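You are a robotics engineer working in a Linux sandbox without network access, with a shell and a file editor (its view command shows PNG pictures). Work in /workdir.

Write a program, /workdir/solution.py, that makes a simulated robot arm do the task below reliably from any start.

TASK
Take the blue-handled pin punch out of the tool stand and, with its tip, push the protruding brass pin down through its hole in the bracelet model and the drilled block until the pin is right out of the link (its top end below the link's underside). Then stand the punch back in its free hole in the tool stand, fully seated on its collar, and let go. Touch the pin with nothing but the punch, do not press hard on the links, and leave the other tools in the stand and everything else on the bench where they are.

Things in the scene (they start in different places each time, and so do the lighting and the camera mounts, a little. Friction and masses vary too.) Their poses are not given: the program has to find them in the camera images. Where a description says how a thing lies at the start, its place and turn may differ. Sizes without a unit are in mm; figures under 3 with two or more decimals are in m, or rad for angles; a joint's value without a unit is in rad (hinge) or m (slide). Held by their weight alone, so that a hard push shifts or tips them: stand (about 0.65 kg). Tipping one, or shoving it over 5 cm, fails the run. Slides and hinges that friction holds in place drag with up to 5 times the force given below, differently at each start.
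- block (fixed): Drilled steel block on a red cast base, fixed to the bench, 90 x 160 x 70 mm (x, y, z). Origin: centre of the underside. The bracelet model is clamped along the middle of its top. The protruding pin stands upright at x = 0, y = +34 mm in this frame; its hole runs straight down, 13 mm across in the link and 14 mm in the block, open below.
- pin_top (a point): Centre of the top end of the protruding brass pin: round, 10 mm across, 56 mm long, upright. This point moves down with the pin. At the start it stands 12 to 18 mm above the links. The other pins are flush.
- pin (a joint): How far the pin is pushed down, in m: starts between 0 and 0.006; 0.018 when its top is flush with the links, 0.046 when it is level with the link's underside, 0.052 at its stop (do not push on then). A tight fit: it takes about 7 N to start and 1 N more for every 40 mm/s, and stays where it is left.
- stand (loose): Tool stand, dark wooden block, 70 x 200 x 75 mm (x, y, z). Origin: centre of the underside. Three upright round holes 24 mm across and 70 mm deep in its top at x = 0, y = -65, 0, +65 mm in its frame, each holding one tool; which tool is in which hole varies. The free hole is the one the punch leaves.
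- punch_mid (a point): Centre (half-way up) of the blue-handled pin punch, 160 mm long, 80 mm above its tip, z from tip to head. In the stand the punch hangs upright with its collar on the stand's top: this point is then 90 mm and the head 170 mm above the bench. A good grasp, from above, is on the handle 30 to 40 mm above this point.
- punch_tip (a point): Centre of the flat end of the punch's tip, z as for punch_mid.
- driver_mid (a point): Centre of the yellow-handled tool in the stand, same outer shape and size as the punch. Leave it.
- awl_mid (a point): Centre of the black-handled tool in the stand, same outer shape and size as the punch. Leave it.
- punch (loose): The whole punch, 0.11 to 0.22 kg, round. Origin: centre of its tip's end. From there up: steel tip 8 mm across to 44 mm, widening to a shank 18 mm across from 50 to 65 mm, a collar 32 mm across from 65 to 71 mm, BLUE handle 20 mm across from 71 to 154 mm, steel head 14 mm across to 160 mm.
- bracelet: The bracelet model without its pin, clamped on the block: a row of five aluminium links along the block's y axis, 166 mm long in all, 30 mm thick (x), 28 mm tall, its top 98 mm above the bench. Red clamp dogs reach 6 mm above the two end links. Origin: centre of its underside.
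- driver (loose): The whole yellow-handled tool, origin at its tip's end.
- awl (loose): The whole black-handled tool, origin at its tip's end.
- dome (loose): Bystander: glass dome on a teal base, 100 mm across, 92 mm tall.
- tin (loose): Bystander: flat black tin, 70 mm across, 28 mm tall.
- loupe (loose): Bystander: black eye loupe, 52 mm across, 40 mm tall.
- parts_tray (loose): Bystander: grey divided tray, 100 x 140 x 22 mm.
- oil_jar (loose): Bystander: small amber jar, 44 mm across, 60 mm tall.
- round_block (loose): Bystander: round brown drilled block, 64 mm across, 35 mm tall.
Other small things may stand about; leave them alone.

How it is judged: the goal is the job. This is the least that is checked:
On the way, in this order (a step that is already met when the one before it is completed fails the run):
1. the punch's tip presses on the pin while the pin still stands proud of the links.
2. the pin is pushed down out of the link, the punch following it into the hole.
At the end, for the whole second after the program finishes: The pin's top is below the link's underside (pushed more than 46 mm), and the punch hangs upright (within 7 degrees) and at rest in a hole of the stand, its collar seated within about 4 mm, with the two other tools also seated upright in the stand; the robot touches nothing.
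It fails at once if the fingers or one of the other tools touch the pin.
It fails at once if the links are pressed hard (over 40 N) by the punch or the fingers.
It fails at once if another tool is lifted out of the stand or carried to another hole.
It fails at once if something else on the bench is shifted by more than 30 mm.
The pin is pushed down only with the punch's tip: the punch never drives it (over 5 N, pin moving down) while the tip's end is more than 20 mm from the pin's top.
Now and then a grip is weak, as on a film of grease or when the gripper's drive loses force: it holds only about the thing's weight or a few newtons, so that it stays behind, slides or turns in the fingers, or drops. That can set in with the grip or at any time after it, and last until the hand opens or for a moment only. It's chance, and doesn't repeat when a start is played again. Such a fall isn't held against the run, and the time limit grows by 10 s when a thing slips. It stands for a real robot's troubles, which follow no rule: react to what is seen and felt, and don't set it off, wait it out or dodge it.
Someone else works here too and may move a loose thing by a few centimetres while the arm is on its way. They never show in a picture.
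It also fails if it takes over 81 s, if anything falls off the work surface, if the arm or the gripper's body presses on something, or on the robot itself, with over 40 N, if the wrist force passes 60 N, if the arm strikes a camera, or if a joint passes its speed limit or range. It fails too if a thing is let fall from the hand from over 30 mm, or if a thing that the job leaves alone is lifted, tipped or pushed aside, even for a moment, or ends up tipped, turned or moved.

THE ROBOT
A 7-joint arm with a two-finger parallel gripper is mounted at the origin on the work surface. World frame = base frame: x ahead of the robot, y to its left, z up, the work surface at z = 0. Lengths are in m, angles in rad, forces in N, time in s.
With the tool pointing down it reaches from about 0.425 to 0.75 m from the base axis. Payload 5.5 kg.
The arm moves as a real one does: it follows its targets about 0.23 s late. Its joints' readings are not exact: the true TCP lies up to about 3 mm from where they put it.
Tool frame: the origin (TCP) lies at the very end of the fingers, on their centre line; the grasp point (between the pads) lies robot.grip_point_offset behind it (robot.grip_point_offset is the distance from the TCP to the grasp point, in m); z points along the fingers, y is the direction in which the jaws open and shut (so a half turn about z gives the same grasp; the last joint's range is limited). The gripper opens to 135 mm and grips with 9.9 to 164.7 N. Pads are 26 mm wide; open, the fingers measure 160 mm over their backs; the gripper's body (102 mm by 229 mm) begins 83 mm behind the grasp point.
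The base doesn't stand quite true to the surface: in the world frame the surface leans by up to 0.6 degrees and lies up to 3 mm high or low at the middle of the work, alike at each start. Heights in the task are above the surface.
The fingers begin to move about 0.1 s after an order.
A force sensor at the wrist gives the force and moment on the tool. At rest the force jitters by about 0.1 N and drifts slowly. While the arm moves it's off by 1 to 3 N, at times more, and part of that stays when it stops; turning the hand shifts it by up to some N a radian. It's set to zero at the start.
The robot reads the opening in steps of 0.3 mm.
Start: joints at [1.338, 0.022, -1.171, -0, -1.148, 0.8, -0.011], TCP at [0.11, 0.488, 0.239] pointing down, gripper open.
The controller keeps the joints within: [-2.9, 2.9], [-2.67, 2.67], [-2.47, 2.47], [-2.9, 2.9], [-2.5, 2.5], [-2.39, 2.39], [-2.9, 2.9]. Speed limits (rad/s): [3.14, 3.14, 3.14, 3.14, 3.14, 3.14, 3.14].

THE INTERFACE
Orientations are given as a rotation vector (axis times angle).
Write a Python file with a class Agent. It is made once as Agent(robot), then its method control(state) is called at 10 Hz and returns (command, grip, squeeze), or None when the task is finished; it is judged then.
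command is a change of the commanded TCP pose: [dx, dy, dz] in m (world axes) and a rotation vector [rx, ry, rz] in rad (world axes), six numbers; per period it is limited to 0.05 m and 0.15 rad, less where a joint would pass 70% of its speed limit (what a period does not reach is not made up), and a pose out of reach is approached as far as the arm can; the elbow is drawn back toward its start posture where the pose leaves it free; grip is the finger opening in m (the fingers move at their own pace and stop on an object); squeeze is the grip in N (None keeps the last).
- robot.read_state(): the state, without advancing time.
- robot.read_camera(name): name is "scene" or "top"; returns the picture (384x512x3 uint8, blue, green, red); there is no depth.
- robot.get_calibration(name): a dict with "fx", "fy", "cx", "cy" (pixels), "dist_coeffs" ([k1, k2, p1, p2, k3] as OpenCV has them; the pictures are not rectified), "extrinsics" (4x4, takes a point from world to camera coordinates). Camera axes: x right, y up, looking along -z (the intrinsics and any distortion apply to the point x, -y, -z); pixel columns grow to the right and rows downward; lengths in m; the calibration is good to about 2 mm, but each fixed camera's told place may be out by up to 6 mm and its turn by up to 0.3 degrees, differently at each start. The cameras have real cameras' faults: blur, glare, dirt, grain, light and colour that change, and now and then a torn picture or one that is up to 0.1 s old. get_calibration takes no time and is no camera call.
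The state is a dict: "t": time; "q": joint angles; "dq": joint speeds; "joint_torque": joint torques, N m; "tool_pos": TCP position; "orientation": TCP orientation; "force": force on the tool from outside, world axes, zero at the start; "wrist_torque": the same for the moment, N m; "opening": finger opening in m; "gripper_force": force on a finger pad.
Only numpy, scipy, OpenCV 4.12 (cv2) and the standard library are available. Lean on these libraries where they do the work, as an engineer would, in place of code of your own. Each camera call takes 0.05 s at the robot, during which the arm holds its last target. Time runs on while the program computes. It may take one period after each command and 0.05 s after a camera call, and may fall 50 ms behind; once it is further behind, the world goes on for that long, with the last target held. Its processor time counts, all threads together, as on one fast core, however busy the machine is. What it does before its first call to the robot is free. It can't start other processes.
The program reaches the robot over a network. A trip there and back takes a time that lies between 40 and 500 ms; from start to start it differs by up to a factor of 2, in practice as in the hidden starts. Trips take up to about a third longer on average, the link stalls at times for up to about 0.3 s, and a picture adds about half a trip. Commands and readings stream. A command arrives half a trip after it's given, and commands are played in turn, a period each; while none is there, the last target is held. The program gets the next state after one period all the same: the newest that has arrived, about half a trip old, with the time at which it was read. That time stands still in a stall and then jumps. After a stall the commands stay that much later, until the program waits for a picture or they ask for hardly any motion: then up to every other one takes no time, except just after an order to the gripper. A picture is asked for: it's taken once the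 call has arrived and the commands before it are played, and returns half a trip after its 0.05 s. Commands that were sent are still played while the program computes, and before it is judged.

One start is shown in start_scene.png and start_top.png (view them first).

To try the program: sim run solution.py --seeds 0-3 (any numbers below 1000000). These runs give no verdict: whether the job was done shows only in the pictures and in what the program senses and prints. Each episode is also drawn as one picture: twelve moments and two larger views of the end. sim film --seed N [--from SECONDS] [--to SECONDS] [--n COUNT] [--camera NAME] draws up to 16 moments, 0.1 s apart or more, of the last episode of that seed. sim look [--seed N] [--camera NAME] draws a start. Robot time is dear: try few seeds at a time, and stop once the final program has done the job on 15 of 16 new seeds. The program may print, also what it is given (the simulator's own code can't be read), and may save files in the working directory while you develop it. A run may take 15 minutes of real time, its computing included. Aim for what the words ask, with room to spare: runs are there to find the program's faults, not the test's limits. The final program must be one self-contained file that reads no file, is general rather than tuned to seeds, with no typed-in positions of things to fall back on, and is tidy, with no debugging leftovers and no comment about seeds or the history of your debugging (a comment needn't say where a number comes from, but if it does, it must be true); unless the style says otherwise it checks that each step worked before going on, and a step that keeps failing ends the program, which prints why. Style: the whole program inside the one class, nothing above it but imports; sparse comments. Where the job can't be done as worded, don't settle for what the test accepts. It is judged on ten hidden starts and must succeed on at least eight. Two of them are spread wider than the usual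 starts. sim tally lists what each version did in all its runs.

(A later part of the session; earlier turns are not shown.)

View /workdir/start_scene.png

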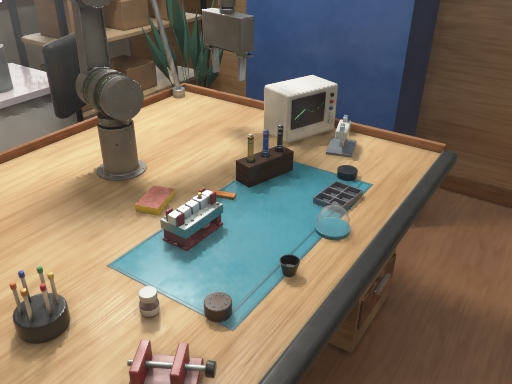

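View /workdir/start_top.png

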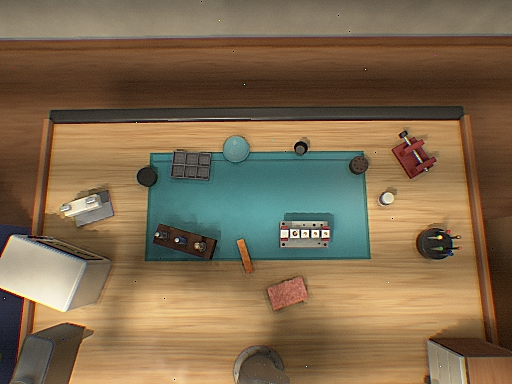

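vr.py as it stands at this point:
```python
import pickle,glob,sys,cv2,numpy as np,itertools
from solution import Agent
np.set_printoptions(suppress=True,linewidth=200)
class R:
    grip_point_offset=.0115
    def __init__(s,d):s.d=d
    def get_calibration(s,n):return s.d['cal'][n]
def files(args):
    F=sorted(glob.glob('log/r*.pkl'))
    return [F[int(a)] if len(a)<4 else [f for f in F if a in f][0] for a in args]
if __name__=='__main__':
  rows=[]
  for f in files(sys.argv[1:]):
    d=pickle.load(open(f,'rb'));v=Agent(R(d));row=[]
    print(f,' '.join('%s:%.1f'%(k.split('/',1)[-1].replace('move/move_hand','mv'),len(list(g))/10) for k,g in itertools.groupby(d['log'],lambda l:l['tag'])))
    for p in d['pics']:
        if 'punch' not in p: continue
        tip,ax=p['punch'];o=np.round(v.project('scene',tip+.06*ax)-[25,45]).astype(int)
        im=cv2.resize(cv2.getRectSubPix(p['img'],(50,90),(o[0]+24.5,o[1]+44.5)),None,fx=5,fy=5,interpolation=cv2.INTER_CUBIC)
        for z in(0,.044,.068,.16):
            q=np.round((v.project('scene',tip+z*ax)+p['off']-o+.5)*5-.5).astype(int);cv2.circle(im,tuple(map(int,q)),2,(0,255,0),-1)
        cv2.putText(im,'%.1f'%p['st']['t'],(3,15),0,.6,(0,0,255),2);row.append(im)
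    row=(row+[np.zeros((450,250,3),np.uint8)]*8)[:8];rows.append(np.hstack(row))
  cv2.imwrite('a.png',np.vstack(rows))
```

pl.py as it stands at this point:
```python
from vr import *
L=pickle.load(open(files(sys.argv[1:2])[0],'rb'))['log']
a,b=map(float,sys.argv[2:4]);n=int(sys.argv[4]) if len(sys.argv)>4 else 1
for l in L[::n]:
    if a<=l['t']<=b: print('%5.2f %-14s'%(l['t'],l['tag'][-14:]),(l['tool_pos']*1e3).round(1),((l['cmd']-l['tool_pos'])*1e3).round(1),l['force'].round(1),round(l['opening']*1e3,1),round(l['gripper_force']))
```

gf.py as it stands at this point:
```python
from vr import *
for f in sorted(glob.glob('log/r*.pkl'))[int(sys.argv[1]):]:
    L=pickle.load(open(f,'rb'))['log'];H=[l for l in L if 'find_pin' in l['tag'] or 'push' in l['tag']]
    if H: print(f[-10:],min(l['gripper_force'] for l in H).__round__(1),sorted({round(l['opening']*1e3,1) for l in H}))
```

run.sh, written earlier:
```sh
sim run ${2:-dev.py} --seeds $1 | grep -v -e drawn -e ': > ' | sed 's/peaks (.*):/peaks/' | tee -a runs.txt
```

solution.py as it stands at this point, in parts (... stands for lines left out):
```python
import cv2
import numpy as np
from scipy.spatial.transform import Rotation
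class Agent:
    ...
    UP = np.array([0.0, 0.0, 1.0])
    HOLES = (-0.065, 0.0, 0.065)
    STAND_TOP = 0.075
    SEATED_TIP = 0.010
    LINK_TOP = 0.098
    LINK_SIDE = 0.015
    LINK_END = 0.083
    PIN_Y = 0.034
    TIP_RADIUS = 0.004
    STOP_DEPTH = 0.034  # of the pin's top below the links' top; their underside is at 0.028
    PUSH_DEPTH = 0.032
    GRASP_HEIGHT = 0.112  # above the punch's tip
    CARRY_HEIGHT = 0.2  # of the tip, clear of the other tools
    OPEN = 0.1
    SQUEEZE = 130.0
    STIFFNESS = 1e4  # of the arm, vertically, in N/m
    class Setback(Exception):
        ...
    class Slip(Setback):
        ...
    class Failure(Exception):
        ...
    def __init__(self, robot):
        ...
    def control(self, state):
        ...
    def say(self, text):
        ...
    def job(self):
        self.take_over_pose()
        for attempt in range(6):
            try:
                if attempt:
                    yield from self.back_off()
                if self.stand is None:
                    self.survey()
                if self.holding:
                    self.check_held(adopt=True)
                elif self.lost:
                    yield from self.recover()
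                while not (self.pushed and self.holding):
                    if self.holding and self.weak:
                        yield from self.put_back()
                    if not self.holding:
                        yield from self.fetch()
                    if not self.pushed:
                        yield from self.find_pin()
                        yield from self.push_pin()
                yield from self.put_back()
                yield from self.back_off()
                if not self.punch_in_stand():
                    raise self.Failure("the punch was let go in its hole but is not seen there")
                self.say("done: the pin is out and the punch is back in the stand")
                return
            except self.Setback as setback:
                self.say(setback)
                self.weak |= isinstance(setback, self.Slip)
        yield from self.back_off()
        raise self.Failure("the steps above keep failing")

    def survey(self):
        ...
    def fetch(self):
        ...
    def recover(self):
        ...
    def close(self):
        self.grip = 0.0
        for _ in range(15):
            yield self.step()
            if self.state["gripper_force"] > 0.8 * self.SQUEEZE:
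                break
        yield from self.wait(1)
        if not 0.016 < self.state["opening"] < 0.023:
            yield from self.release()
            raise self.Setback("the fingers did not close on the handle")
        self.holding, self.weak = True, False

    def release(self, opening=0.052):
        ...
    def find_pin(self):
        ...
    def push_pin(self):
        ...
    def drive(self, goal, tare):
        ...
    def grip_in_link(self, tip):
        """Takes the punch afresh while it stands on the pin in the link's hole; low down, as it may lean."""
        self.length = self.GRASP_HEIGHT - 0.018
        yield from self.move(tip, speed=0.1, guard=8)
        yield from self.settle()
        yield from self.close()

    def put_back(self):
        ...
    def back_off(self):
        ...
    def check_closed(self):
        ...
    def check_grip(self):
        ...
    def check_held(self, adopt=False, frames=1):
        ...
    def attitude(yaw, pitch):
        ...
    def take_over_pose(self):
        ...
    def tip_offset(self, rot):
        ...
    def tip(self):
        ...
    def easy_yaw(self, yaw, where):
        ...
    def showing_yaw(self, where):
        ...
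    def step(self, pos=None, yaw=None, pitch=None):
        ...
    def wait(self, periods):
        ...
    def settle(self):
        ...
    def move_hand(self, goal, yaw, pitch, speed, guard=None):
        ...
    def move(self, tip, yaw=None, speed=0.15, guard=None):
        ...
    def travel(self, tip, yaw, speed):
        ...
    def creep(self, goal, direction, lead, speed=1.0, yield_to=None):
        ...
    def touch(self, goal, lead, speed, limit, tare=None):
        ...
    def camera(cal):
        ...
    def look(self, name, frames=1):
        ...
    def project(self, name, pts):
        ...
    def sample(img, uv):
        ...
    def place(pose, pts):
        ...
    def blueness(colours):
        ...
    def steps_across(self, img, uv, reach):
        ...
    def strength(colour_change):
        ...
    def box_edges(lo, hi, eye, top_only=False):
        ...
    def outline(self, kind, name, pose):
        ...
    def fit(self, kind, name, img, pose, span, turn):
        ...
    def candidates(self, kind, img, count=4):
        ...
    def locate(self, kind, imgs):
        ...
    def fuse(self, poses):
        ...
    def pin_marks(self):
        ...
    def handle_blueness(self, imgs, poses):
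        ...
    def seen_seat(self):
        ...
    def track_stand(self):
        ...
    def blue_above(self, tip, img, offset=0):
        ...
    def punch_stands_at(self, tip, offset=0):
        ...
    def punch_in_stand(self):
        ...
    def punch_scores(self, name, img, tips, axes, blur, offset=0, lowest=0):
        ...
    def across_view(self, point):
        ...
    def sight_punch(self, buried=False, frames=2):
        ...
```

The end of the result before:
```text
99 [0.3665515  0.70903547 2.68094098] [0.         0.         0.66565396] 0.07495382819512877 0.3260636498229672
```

```bash
cd /workdir; python3 - <<'E'
s=open('solution.py').read()
def rep(a,b):
    global s
    assert s.count(a)==1,(a,s.count(a));s=s.replace(a,b)
def sub(a,b,new):
    global s
    i=s.index(a);j=s.index(b,i);s=s[:i]+new+s[j:]
sub('                while not (self.pushed','                yield from self.back_off()\n                if not self.punch_in','''                if not self.pushed:
                    if self.holding and self.weak:
                        yield from self.put_back()
                    if not self.holding:
                        yield from self.fetch()
                    yield from self.find_pin()
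                    yield from self.push_pin()
                if self.holding:
                    yield from self.put_back()
''')
rep("the punch was let go in its hole but is not seen there","the punch is not seen in its hole")
rep("        self.length = self.GRASP_HEIGHT - 0.018\n","        self.length, self.lost = self.GRASP_HEIGHT - 0.018, True\n")
rep("self.holding, self.weak = True, False","self.holding, self.weak, self.lost = True, False, False")
open('solution.py','w').write(s)
E
cat > inj.py <<'E'

class Agent(Agent):
    def push_pin(s):
        yield from super().push_pin()
        c=s.mouth-.006*s.UP;o=[]
        yield from s.move(s.mouth+.004*s.UP);yield from s.settle();yield from s.move(c,speed=.01)
        ax=s.place(np.r_[0,0,0,s.block[3]],np.eye(3)[:2])
        for a in ax:
            for g in(1,-1):
                yield from s.move(c)
                p=yield from s.touch(c+g*a*.008,.003,.004,1.5);o.append(None if p is None else round((p-c)@a*1e3,1))
        s.say('walls %s'%o);yield from s.move(c)
        p=yield from s.touch(s.mouth-.02*s.UP,.005,.012,3);s.say('free to 20 mm: %s'%p)
        yield from s.move(s.mouth-.028*s.UP,speed=.03)
        p=yield from s.touch(s.mouth-.036*s.UP,.003,.003,3);s.say('pin top felt at depth %s'%((s.mouth[2]-p[2])*1e3))
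        yield from s.move(s.mouth+.03*s.UP)
        raise s.Failure('test end')
E
cat solution.py hooks.py inj.py > fault.py; sh run.sh 20-23 fault.py | sed 's/np.float64//g'; python3 vr.py -1 -2 | cut -c1-1100
```

```text
seed 20: ran (67.26 s, 1.95 s of it while the program computed)
  peaks {'wrist_N': 27.92, 'joint_speed': 0.26}
  printed:
     11.2 s: the grip has lost its force
     21.6 s:   sight [ 1.5 -4.4] tilt 0.1 score 1.47
     37.2 s:   sight [ 2.1 -3.8] tilt -0.6 score 1.49
     37.2 s:   pin corr [-1.6  1.8  3. ]
     46.6 s:   drive (np.False_, False) drag 8.9 depth 31.6 rim err [-0.5  0.2]
     47.5 s:   sight [ 1.  -3.5] tilt 0.7 score 1.57
     47.5 s: the pin is out
     49.4 s:   sight [ 2.2 -4.6] tilt -0.9 score 1.46
     59.6 s: walls [(3.3), (-3.2), (3.3), (-3.3)]
     62.3 s: free to 20 mm: None
     65.0 s: pin top felt at depth 32.37375750752837
     65.7 s: giving up: test end
    /workdir/log/r1799223720093422284.pkl drag 8.922531842582956
seed 21: ran (55.8 s, 1.61 s of it while the program computed)
  peaks {'wrist_N': 14.11, 'joint_speed': 0.23}
  printed:
     16.3 s:   sight [1.4 3.1] tilt -0.3 score 1.60
     30.0 s:   sight [1.4 3.3] tilt -0.2 score 1.44
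     30.0 s:   pin corr [-0.1 -0.9  3.7]
     36.8 s:   drive (np.False_, False) drag 12.1 depth 31.8 rim err [0.4 0.3]
     37.5 s:   sight [1.8 2.9] tilt -0.7 score 1.40
     37.5 s: the pin is out
     39.2 s:   sight [1.4 2.5] tilt -0.2 score 1.50
     49.4 s: walls [(3.0), (-3.3), (3.4), (3.4)]
     51.5 s: free to 20 mm: None
     53.7 s: pin top felt at depth 32.626703521390354
     54.4 s: giving up: test end
    /workdir/log/r1799223720757135919.pkl drag 12.058752596771058
seed 22: ran (56.41 s, 1.57 s of it while the program computed)
  peaks {'wrist_N': 25.7, 'joint_speed': 0.34}
  printed:
     13.7 s:   sight [-0.1 -0. ] tilt -0.1 score 1.80
     28.8 s:   sight [-0.8  0.8] tilt 0.6 score 1.84
     28.8 s:   pin corr [ 1.8  2.4 -1.5]
     35.3 s:   drive (np.False_, False) drag 12.2 depth 31.6 rim err [ 0.1 -0.8]
     36.1 s:   sight [0.  0.4] tilt -0.2 score 1.68
     36.1 s: the pin is out
     37.7 s:   sight [ 0. -0.] tilt 0.0 score 1.77
     49.3 s: walls [(3.5), (3.6), (3.6), (-3.1)]
     52.0 s: free to 20 mm: None
     54.3 s: pin top felt at depth 32.98719956546872
     54.9 s: giving up: test end
    /workdir/log/r1799223721910741344.pkl drag 12.159866627596942
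seed 23: ran (69.08 s, 1.9 s of it while the program computed)
  peaks {'wrist_N': 13.93, 'joint_speed': 0.22}
  printed:
     11.6 s: the grip has lost its force
     23.6 s:   sight [ 0.8 -3. ] tilt 0.1 score 1.28
     38.3 s:   sight [ 1.3 -1.9] tilt 0.0 score 1.33
     38.3 s:   pin corr [-1.6  0.7  4.1]
     47.2 s:   drive (np.False_, False) drag 11.9 depth 31.8 rim err [0.1 0. ]
     48.0 s:   sight [ 1.5 -1.4] tilt 0.3 score 1.24
     48.0 s: the pin is out
     50.0 s:   sight [ 1.3 -1.7] tilt -0.2 score 1.43
     62.0 s: walls [(3.1), (-3.3), (3.6), (3.9)]
     64.4 s: free to 20 mm: None
     66.9 s: pin top felt at depth 32.97319751139775
     67.6 s: giving up: test end
    /workdir/log/r1799223721337657994.pkl drag 11.858997994312578
4 run
log/r1799223721910741344.pkl travel/mv:2.4 travel/settle/wait:0.2 travel/settle:0.3 mv:1.1 settle/wait:0.2 settle:0.4 close:0.7 close/wait:0.1 touch:0.5 mv:1.5 wait:0.3 find_pin/travel/mv:2.3 find_pin/travel/settle/wait:0.2 find_pin/travel/settle:0.3 find_pin/mv:1.0 find_pin/touch/settle/wait:0.2 find_pin/touch/settle:0.2 find_pin/touch:2.0 find_pin/mv:1.9 find_pin/touch/settle/wait:0.2 find_pin/touch/settle:0.3 find_pin/touch:2.2 find_pin/mv:1.0 find_pin/touch/settle/wait:0.2 find_pin/touch/settle:0.4 find_pin/touch:3.4 find_pin/mv:1.2 find_pin/settle/wait:0.2 find_pin/settle:0.3 push_pin/drive/drive:6.5 push_pin/wait:0.3 push_pin/mv:1.0 push_pin/settle/wait:0.2 push_pin/settle:0.2 mv:0.4 settle/wait:0.2 settle:0.3 mv:1.8 touch/settle/wait:0.2 touch:1.0 mv:0.2 touch/settle/wait:0.2 touch/settle:1.5 touch:0.5 mv:0.2 touch/settle/wait:0.2 touch/settle:1.5 touch:1.1 mv:0.2 touch/settle/wait:0.2 touch/settle:0.6 touch:1.2 mv:0.2 touch/settle/wait:0.2 touch/settle:0.2 touch:2.1 mv:0.2 touch/settle/wait:0.2 touch/settle:0.2 touch:1.7 mv:0.7 :0.1
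log/r1799223721337657994.pkl travel/mv:4.0 travel/settle/wait:0.2 travel/settle:0.4 mv:1.1 settle/wait:0.2 settle:0.9 close:0.7 close/wait:0.1 touch:0.2 release:0.5 move_hand:0.8 settle/wait:0.2 settle:0.4 travel/mv:0.2 travel/settle/wait:0.2 mv:1.1 settle/wait:0.2 settle:0.3 close:0.7 close/wait:0.1 touch:0.7 mv:1.5 wait:0.3 find_pin/travel/mv:2.6 find_pin/travel/settle/wait:0.2 find_pin/travel/settle:0.9 find_pin/mv:1.0 find_pin/touch/settle/wait:0.2 find_pin/touch/settle:0.4 find_pin/touch:2.4 find_pin/mv:1.9 find_pin/touch/settle/wait:0.2 find_pin/touch/settle:0.4 find_pin/touch:2.5 find_pin/mv:1.0 find_pin/touch/settle/wait:0.2 find_pin/touch/settle:0.4 find_pin/touch:1.9 find_pin/mv:1.2 find_pin/settle/wait:0.2 find_pin/settle:0.4 push_pin/drive/drive:8.8 push_pin/wait:0.3 push_pin/mv:1.0 push_pin/settle/wait:0.2 push_pin/settle:0.4 mv:0.4 settle/wait:0.2 settle:0.5 mv:1.8 touch/settle/wait:0.2 touch:1.2 mv:0.2 touch/settle/wait:0.2 touch/settle:1.5 touch:1.0 mv:0.2 touch/settle/wait:0.2 touch/settle:0.6 touch:1.3 mv:0.2 touch/settle/wait:0.2 touch/settle:1.5 touch:0.5 mv:0.2 t
```

```bash
cd /workdir; python3 pl.py 093422284 8.8 12.3; echo; python3 pl.py 093422284 15.5 19.5; echo; python3 pl.py 337657994 10.5 12.3; echo;python3 pl.py 337657994 16.5 20
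```

```text
 8.83 fetch/settle   [640.7  38.6 113.4] [-1.1 -0.6 -2.9] [-0.4  0.1  0.1] 100.1 0
 8.93 fetch/close    [640.6  38.6 112.5] [-1.  -0.6 -2. ] [-0.6  0.1 -0. ] 100.1 0
 9.44 fetch/close    [640.6  38.6 110.8] [-1.  -0.6 -0.3] [-0.3  0.   0.1] 100.1 0
 9.54 fetch/close    [639.9  38.6 110.7] [-0.3 -0.6 -0.2] [-0.2 -0.4  0.1] 100.1 0
 9.63 fetch/close    [639.7  38.6 110.6] [-0.1 -0.5 -0.1] [-0.2 -0.1  0.1] 99.2 0
 9.75 fetch/close    [639.4  38.6 110.6] [ 0.2 -0.5 -0.1] [-0.3 -0.1  0.1] 81.5 0
 9.85 fetch/close    [639.2  38.6 110.6] [ 0.4 -0.5 -0.1] [-0.3 -0.1  0. ] 61.5 0
 9.96 fetch/close    [639.   38.5 110.5] [ 0.6 -0.5 -0. ] [-0.3  0.   0.1] 39.6 0
10.05 fetch/close    [638.9  38.5 110.5] [ 0.7 -0.5  0. ] [-0.2  0.1  0.1] 21.3 0
10.12 tch/close/wait [639.   38.5 110.5] [ 0.6 -0.5  0. ] [-1.1 -0.2  4.1] 18.7 130
10.25 fetch/release  [639.   38.5 110.5] [ 0.6 -0.5  0. ] [-1.4 -0.2  6.1] 18.7 130
10.75 fetch/release  [639.   38.5 110.1] [ 0.6 -0.5  0.4] [-0.4 -0.1 -0.1] 20.0 3
10.86 fetch/release  [639.3  38.6 110.5] [ 0.3 -0.5  0. ] [-0.7 -0.1 -0.1] 20.0 3
10.97 fetch/release  [639.5  38.6 110.7] [ 0.1 -0.5 -0.2] [-0.2 -0.  -0.2] 25.4 0
11.07 fetch/release  [639.6  38.6 110.8] [ 0.  -0.5 -0.3] [-0.5 -0.2 -0.1] 41.9 0
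11.16 _off/move_hand [639.6  38.6 110.9] [-0.  -0.5  2.9] [-0.4 -0.1  0.2] 50.6 0
11.25 _off/move_hand [639.7  38.6 110.9] [-0.1 -0.5 12. ] [-0.6 -0.1  0.3] 51.8 0
11.37 _off/move_hand [639.7  38.6 111. ] [-0.1 -0.6 25.6] [-0.5 -0.   0.1] 51.8 0
11.45 _off/move_hand [639.8  38.6 111.2] [-0.2 -0.6 41.7] [-0.2 -0.2 -0.1] 51.8 0
11.56 _off/move_hand [640.6  38.6 112.7] [-1.  -0.6 56.3] [-0.5 -0.7 -0.2] 51.8 0
11.67 _off/move_hand [643.5  38.8 118.3] [-3.9 -0.7 64.4] [ 1.3 -0.4 -0.3] 51.8 0
11.77 _off/move_hand [642.   38.7 127.7] [-2.4 -0.7 64.3] [-0.6  0.3 -0.9] 51.8 0
11.87 _off/move_hand [641.1  38.6 140.6] [-1.5 -0.6 54.5] [-0.2  1.8 -1.1] 51.8 0
11.96 ff/settle/wait [640.9  38.6 154.5] [-1.3 -0.6 40.7] [-0.8  0.1  0.3] 51.8 0
12.07 ff/settle/wait [640.8  38.6 170.9] [-1.2 -0.6 24.2] [-0.3 -0.   0.9] 51.8 0
12.16 ack_off/settle [640.7  38.6 182.6] [-1.1 -0.6 12.5] [0.2 0.2 0.4] 51.8 0
12.27 ack_off/settle [640.6  38.6 191.6] [-1.  -0.6  3.6] [ 0.1 -0.2  1.1] 51.8 0

15.57 fetch/close    [640.4  37.9 112.2] [-0.8  0.1 -1.7] [-0.3 -0.2  0.1] 100.1 0
15.65 fetch/close    [640.4  37.9 112.2] [-0.8  0.1 -1.7] [-0.2 -0.1  0. ] 97.6 0
15.75 fetch/close    [640.4  37.9 112.2] [-0.8  0.1 -1.7] [-0.4 -0.2  0.1] 81.5 0
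15.87 fetch/close    [640.5  37.9 112.2] [-0.9  0.1 -1.7] [-0.3 -0.   0.1] 58.3 0
15.96 fetch/close    [640.5  37.9 112.2] [-0.9  0.1 -1.7] [-0.2 -0.5  0.1] 39.6 0
16.05 fetch/close    [640.5  38.6 112.1] [-0.9 -0.6 -1.6] [-1.2  0.2  1.4] 21.3 2
16.18 tch/close/wait [640.6  38.7 112.2] [-1.  -0.7 -1.7] [ 0.1 -0.1  2.6] 18.7 130
16.23 fetch/touch    [640.6  38.7 112.2] [-1.2 -0.8  1.2] [ 0.2 -0.3  2.4] 18.7 130
16.78 move/move_hand [640.4  38.7 111.1] [-1.  -0.8  4.3] [ 0.4 -0.1  0.8] 19.6 10
16.86 move/move_hand [640.2  38.7 110.9] [-0.7 -0.7 10.6] [ 0.1 -0.3  0.8] 19.6 10
16.98 move/move_hand [639.8  38.7 110.8] [-0.2 -0.7 20.5] [ 0.4 -0.2  0.7] 19.6 10
17.08 move/move_hand [639.3  38.6 110.7] [ 0.3 -0.6 33.7] [0.2 0.2 1. ] 19.6 10
17.18 move/move_hand [639.4  38.6 111.3] [ 0.4 -0.5 48.8] [-0.6 -0.1 -1.6] 19.6 10
17.27 move/move_hand [640.2  38.7 115.8] [-0.3 -0.5 62.2] [ 0.3  0.1 -1.6] 18.7 130
17.37 move/move_hand [639.8  38.7 122.7] [ 0.3 -0.3 74.5] [-0.3 -0.3 -1.8] 18.7 130
17.48 move/move_hand [639.9  38.7 134.2] [ 0.4 -0.2 82.5] [ 0.3 -0.1 -1.8] 18.7 130
17.57 move/move_hand [640.1  38.7 147.8] [ 0.2 -0.1 88.1] [ 0.8 -0.5 -1.7] 18.7 130
17.67 move/move_hand [640.5  38.7 162.7] [ 0.  -0.  91.1] [ 0.   0.7 -1.2] 18.7 130
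17.77 move/move_hand [641.2  38.7 182.9] [-0.6  0.  86.6] [-0.2 -0.1 -0.8] 18.7 130
17.88 move/move_hand [640.8  38.7 203. ] [-0.   0.1 79.6] [ 0.6  0.1 -2.4] 18.7 130
17.94 move/move_hand [640.   38.6 213.9] [ 0.8  0.2 78.6] [ 0.4 -0.1 -1.3] 18.7 130
18.07 move/move_hand [638.4  38.5 238.1] [ 2.5  0.3 60.3] [-0.5 -0.9 -0.8] 18.7 130
18.17 move/move_hand [638.7  38.5 254. ] [ 2.2  0.4 46.5] [-1.5 -0.6 -0.7] 18.7 130
18.27 fetch/wait     [638.7  38.5 270.4] [ 2.2  0.4 30.1] [-0.1 -0.4 -1. ] 18.7 130
18.38 fetch/wait     [638.6  38.5 282.9] [ 2.3  0.4 17.6] [-0.1  0.4 -0.8] 18.7 130
18.48 fetch/wait     [639.   38.5 291.9] [1.8 0.4 8.6] [-0.4 -0.5 -0.4] 18.7 130
18.58 move/move_hand [639.9  38.6 297.3] [ 1.8 -3.2  3.2] [-0.2  0.3 -0.9] 18.7 130
18.67 move/move_hand [640.2  38.6 299.2] [  3.7 -13.7   1.3] [-0.2  0.  -1.1] 18.7 130
18.77 move/move_hand [640.5  38.6 300.2] [  6.7 -30.6   0.3] [-0.4 -0.1 -1.4] 18.7 130
18.87 move/move_hand [640.7  38.6 300.6] [ 10.2 -53.2  -0.1] [-0.4 -0.1 -1.4] 18.7 130
18.97 move/move_hand [641.1  38.  300.8] [ 13.  -79.6  -0.3] [-0.4  1.  -1.3] 18.7 130
19.07 move/move_hand [642.7  32.1 301. ] [  13.8 -103.5   -0.5] [-0.7  1.5 -1.1] 18.7 130
19.17 move/move_hand [644.9  21.7 301. ] [  12.4 -124.2   -0.5] [-0.   1.  -1.9] 18.7 130
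19.27 move/move_hand [648.4   3.  301. ] [   8.4 -136.    -0.5] [ 0.2  0.9 -1.4] 18.7 130
19.38 move/move_hand [651.8 -19.3 301. ] [   3.3 -141.5   -0.5] [-1.   0.9  0.1] 18.7 130
19.44 move/move_hand [653.9 -36.4 301. ] [  -1.1 -148.    -0.5] [-0.5  1.6 -0.4] 18.7 130

10.97 fetch/touch    [645.  -71.7 111.1] [-0.2 -0.2 -1.6] [-0.  -0.  -1.9] 19.0 73
11.10 fetch/release  [645.  -71.8 110.7] [-0.2 -0.  -1.2] [ 0.5 -0.2  1.1] 19.6 13
11.20 fetch/release  [645.  -71.8 110.7] [-0.2 -0.  -1.2] [ 0.7 -0.2  1.2] 19.6 13
11.29 fetch/release  [645.  -71.8 110.7] [-0.2 -0.  -1.2] [ 0.9 -0.4  1.3] 19.6 13
11.39 fetch/release  [645.2 -71.8 110.6] [-0.3 -0.  -1.1] [ 0.2 -0.  -0.5] 21.9 0
11.50 fetch/release  [645.7 -71.9 110.6] [-0.9  0.1 -1.1] [ 0.1 -0.1 -0.1] 39.9 0
11.57 _off/move_hand [645.6 -71.9 110.6] [-0.7  0.   2.1] [ 0.3 -0.1 -0.2] 48.9 0
11.70 _off/move_hand [645.3 -71.8 110.5] [-0.5 -0.  11.4] [0.  0.1 0. ] 51.8 0
11.78 _off/move_hand [645.4 -71.8 110.5] [-0.6  0.  25.2] [ 0.1 -0.  -0. ] 51.8 0
11.90 _off/move_hand [645.4 -71.8 110.5] [-0.6  0.  41.4] [ 0.1 -0.1  0.1] 51.8 0
11.99 _off/move_hand [645.5 -71.8 111.1] [-0.6  0.  57.1] [-1.   0.2 -0.8] 51.8 0
12.08 _off/move_hand [647.7 -72.1 115.7] [-2.9  0.3 66.3] [ 0.5  0.1 -0.7] 51.8 0
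12.20 _off/move_hand [646.5 -72.  127.1] [-1.6  0.1 64.1] [-0.7 -0.1 -0.3] 51.8 0
12.29 _off/move_hand [646.  -71.9 139.5] [-1.2  0.1 54.9] [ 0.2 -0.  -0.1] 51.8 0

16.52 tch/close/wait [646.  -71.2 112. ] [-1.1 -0.8 -1.5] [-1.  -0.   2.7] 18.7 130
16.61 fetch/touch    [646.  -71.2 112. ] [-0.9 -0.7 -2.1] [-1.2  0.1  4.6] 18.7 130
17.10 fetch/touch    [645.9 -71.2 112. ] [-0.7 -0.6 -2.6] [0.1 0.  9.3] 18.7 130
17.20 fetch/touch    [645.9 -71.1 112. ] [-0.6 -0.5 -3.1] [0.1 0.  9.4] 18.7 130
17.32 fetch/touch    [645.9 -71.1 112. ] [-0.4 -0.4 -3.7] [0.  0.  9.5] 18.7 130
17.41 fetch/touch    [645.9 -71.2 112. ] [-0.4 -0.3 -4.1] [ 0.  -0.1  9.3] 18.7 130
17.52 fetch/touch    [645.9 -71.1 112. ] [-0.4 -0.4 -4.5] [ 0.  -0.   9.3] 18.7 130
17.61 fetch/touch    [645.9 -71.2 112. ] [-1.1 -0.9  1.4] [-2.7  0.4 10.6] 18.7 130
17.69 move/move_hand [645.9 -71.2 112. ] [-1.1 -0.9  3.5] [-2.8  0.5 10.7] 18.7 130
17.81 move/move_hand [645.9 -71.2 112. ] [-1.1 -0.8  9.5] [-2.8  0.4 10.6] 18.7 130
17.86 move/move_hand [646.  -71.2 111.9] [-1.1 -0.8 19.3] [-4.7  0.6 11.9] 18.7 130
17.86 move/move_hand [646.  -71.2 111.9] [-1.  -0.7 32.4] [-4.7  0.6 11.9] 18.7 130
18.12 move/move_hand [645.9 -71.2 112. ] [-0.8 -0.6 48.2] [ 1.1 -0.2  8.4] 18.7 130
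18.18 move/move_hand [645.7 -71.1 112.1] [-0.4 -0.5 66. ] [ 1.2 -0.4  2.3] 18.7 130
18.31 move/move_hand [645.8 -71.1 114.9] [-0.4 -0.4 82.2] [-0.5  0.  -2.8] 18.7 130
18.41 move/move_hand [645.6 -71.1 122. ] [-0.1 -0.3 94.7] [ 0.   0.7 -2.5] 18.7 130
18.52 move/move_hand [645.7 -71.1 133.3] [ -0.   -0.2 102.5] [ 0.1  0.3 -2.3] 18.7 130
18.61 move/move_hand [645.9 -71.2 145.7] [ -0.1  -0.1 108. ] [ 0.1 -0.6 -2.7] 18.7 130
18.70 move/move_hand [646.2 -71.2 160.1] [ -0.3   0.  109.5] [-0.7  0.7 -1.1] 18.7 130
18.82 move/move_hand [646.4 -71.2 179.9] [ -0.5   0.2 102.7] [-0.  -0.9 -1.6] 18.7 130
18.91 move/move_hand [646.  -71.2 196.7] [ 0.1  0.2 95.7] [ 0.9 -0.4 -1.3] 18.7 130
19.01 move/move_hand [644.5 -71.  215.2] [ 1.6  0.  83.2] [ 0.4 -0.5 -1.5] 18.7 130
19.12 move/move_hand [643.8 -71.  235.1] [ 2.4 -0.  65.4] [ 1.3 -1.3 -1.3] 18.7 130
19.21 fetch/wait     [644.  -71.  251.1] [ 2.1  0.  49.4] [ 0.  -0.6 -0.7] 18.7 130
19.32 fetch/wait     [644.  -71.  267.8] [ 2.1  0.  32.7] [ 0.1 -0.6 -1.2] 18.7 130
19.41 fetch/wait     [644.  -71.  279.5] [ 2.1  0.  21. ] [ 0.4  0.6 -1.6] 18.7 130
19.50 move/move_hand [644.1 -71.  288.6] [ 0.9  0.1 11.9] [ 0.   0.  -1.2] 18.7 130
19.60 move/move_hand [644.9 -71.1 295.1] [-1.1  0.3  5.4] [ 0.2 -0.4 -0.3] 18.7 130
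19.72 move/move_hand [645.4 -71.2 298.7] [-0.6  3.3  1.8] [-0.4 -0.  -1.3] 18.7 130
19.81 move/move_hand [645.6 -71.2 299.8] [ 2.3 12.1  0.7] [-0.2 -0.1 -1.7] 18.7 130
19.91 move/move_hand [645.8 -71.3 300.4] [ 6.9 26.6  0.1] [-0.1  0.1 -1.5] 18.7 130
```

```bash
cd /workdir; cat > gf.py <<'E'
from vr import *
for f in sorted(glob.glob('log/r*.pkl'))[int(sys.argv[1]):]:
    L=pickle.load(open(f,'rb'))['log']
    H=[(round(l['t'],1),l['tag'][:8],round(l['gripper_force'])) for l in L if .017<l['opening']<.0205 and l['gripper_force']<100 and 'close' not in l['tag'] and 'release' not in l['tag']]
    if H: print(f[-10:],H[:3],len(H))
E
python3 gf.py 0
cat > inj.py <<'E'

class Agent(Agent):
    w=None
    def control(s,st):
        if s.w and s.w>0: st=dict(st,gripper_force=130.)
        return super().control(st)
    def inject(s,out):
        tag=s.log[-1]['tag'];z=s.tip()[2]
        if not hasattr(s,'mode'): s.mode=MODES[len([f for f in os.listdir('/workdir/marks')])%len(MODES)]; open('/workdir/marks/%d'%time.time_ns(),'w'); print('MODE',s.mode)
        m=s.mode
        go={'push':lambda:'drive' in tag and z<s.mouth[2]+.006,'push0':lambda:'drive' in tag,'blip':lambda:'drive' in tag and z<s.mouth[2]-.01,
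            'probe':lambda:'find_pin' in tag and 'touch' in tag,'out':lambda:s.pushed,'end':lambda:'find_pin' in tag and 'touch' in tag and s.state['t']>22,
            'lift':lambda:'fetch/move' in tag and s.holding,'ins':lambda:tag=='put_back','drop':lambda:'put_back/travel' in tag and z>.19}[m]
        if s.w is None and go(): s.w=1; s.say('INJECT')
        if s.w and s.w>0:
            s.w+=1
            if s.grip>0.001 or (m=='blip' and s.w>7): s.w=-1; return out
            return out[0],{'out':.0206,'lift':.0206,'drop':.0206,'blip':.0201}.get(m,.01995),9.9
        return out
E
mk(){ rm -rf marks; mkdir marks; (cat solution.py hooks.py; echo "MODES=$1"; cat inj.py) > fault.py; }; mk "['push','probe','out','blip']"; sh run.sh 24-27 fault.py
```

```text
293244.pkl [(59.3, 'put_back', 47)] 1
372474.pkl [(61.5, 'put_back', 0)] 1
422284.pkl [(16.8, 'fetch/mo', 10), (16.9, 'fetch/mo', 10), (17.0, 'fetch/mo', 10)] 5
657994.pkl [(11.0, 'fetch/to', 73)] 1
seed 24: ran (72.94 s, 2.79 s of it while the program computed)
  peaks {'wrist_N': 24.66, 'joint_speed': 0.31}
  printed:
    MODE probe
      9.0 s:   stand moved 2.2
     14.9 s:   sight [-2.   0.3] tilt 0.0 score 1.73
     16.0 s: INJECT
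     24.3 s: the tip did not feel the bracelet
     26.1 s:   sight [ 8.  36.4] tilt 0.0 score 0.33
     27.0 s:   sight [10.  36.4] tilt 0.0 score 0.40
     27.0 s: the punch slid 36 mm and turned 0 degrees in the fingers
     29.9 s:   sight [  5.8 -87.9] tilt 0.0 score 0.41
     30.8 s:   sight [  5.8 -88. ] tilt 0.0 score 0.40
     30.8 s: the punch slid -88 mm and turned 0 degrees in the fingers
     43.6 s: the fingers did not close on the handle
     50.3 s: the fingers did not close on the handle
     57.0 s: the fingers did not close on the handle
     63.6 s: the fingers did not close on the handle
     70.1 s: the fingers did not close on the handle
     71.5 s: giving up: the steps above keep failing
    /workdir/log/r1799223800386715644.pkl drag None
seed 25: ran (62.08 s, 1.98 s of it while the program computed)
  peaks {'wrist_N': 25.69, 'joint_speed': 0.25}
  printed:
    MODE push
     15.4 s:   sight [-1.6  1.2] tilt 0.0 score 1.28
     28.3 s:   sight [-1.4  1.2] tilt 0.0 score 1.11
     28.3 s:   pin corr [4.3 2.1 3.1]
     30.6 s: INJECT
     34.6 s:   drive (np.False_, True) drag 11.9 depth 31.3 rim err [ 0.  -0.1]
     35.3 s:   sight [-1.8 33.6] tilt 0.0 score 0.80
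     35.3 s: the punch slid about 32 mm in the fingers
     43.2 s:   drive (np.True_, False) drag 11.9 depth 34.6 rim err [0.3 1.3]
     44.0 s:   sight [-0.3  0.7] tilt -1.0 score 0.54
     44.0 s: the pin is out
     47.1 s:   sight [-2.1 -1.3] tilt -1.3 score 1.06
     50.6 s:   sight [-2.  -2.4] tilt -2.3 score 1.41
     60.7 s: done: the pin is out and the punch is back in the stand
    /workdir/log/r1799223799839290582.pkl drag 11.923077130461252
seed 26: ran (55.93 s, 2.18 s of it while the program computed)
  peaks {'wrist_N': 17.79, 'joint_speed': 0.34}
  printed:
    MODE out
     15.3 s:   sight [-5.1  2. ] tilt -1.9 score 0.91
     28.5 s:   sight [-6.3  2.8] tilt -0.8 score 0.88
     28.5 s:   pin corr [6.1 3.1 2.8]
     35.8 s:   drive (np.False_, False) drag 9.1 depth 31.4 rim err [0.3 0.2]
     36.6 s:   sight [-6.  2.] tilt 0.0 score 1.21
     36.6 s: the pin is out
     36.6 s: INJECT
     38.2 s:   sight [ -3.2 -23.5] tilt -2.2 score 0.98
     38.9 s:   sight [ -5. -23.] tilt -1.3 score 0.97
     38.9 s: the punch slid -23 mm and turned -1 degrees in the fingers
     43.1 s:   sight [-5.3 57.9] tilt 0.0 score 0.27
     43.8 s:   sight [-6.1 58. ] tilt 0.0 score 0.26
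     43.8 s: the punch slid 58 mm and turned 0 degrees in the fingers
     54.6 s: giving up: the punch is not seen in its hole
    /workdir/log/r1799223800366910310.pkl drag 9.100041325351938
seed 27: ran (71.38 s, 2.17 s of it while the program computed)
  peaks {'wrist_N': 32.24, 'joint_speed': 0.29}
  printed:
    MODE blip
      9.1 s:   stand moved 2.1
     11.0 s: the fingers slide on the handle
     22.6 s:   sight [ 3.7 -1. ] tilt 0.0 score 1.57
     39.8 s:   sight [ 3.3 -1.8] tilt 0.2 score 1.52
     39.8 s:   pin corr [-5.9  0.7 -2.2]
     44.3 s: INJECT
     46.6 s:   drive (np.False_, True) drag 12.2 depth 31.7 rim err [ 0.1 -0.1]
     47.4 s:   sight [4.1 4.3] tilt 0.7 score 1.61
     47.4 s: the punch slid about 6 mm in the fingers
     50.9 s:   drive (np.True_, False) drag 12.2 depth 35.0 rim err [-0. -0.]
     51.9 s:   sight [ 4.7 -1.9] tilt 0.0 score 1.48
     51.9 s: the pin is out
     55.6 s:   sight [ 3.2 -3.8] tilt 0.5 score 1.35
     59.5 s:   sight [ 3.1 -3.8] tilt -1.0 score 1.12
     70.0 s: done: the pin is out and the punch is back in the stand
    /workdir/log/r1799223800348387247.pkl drag 12.219990961040658
4 run
```

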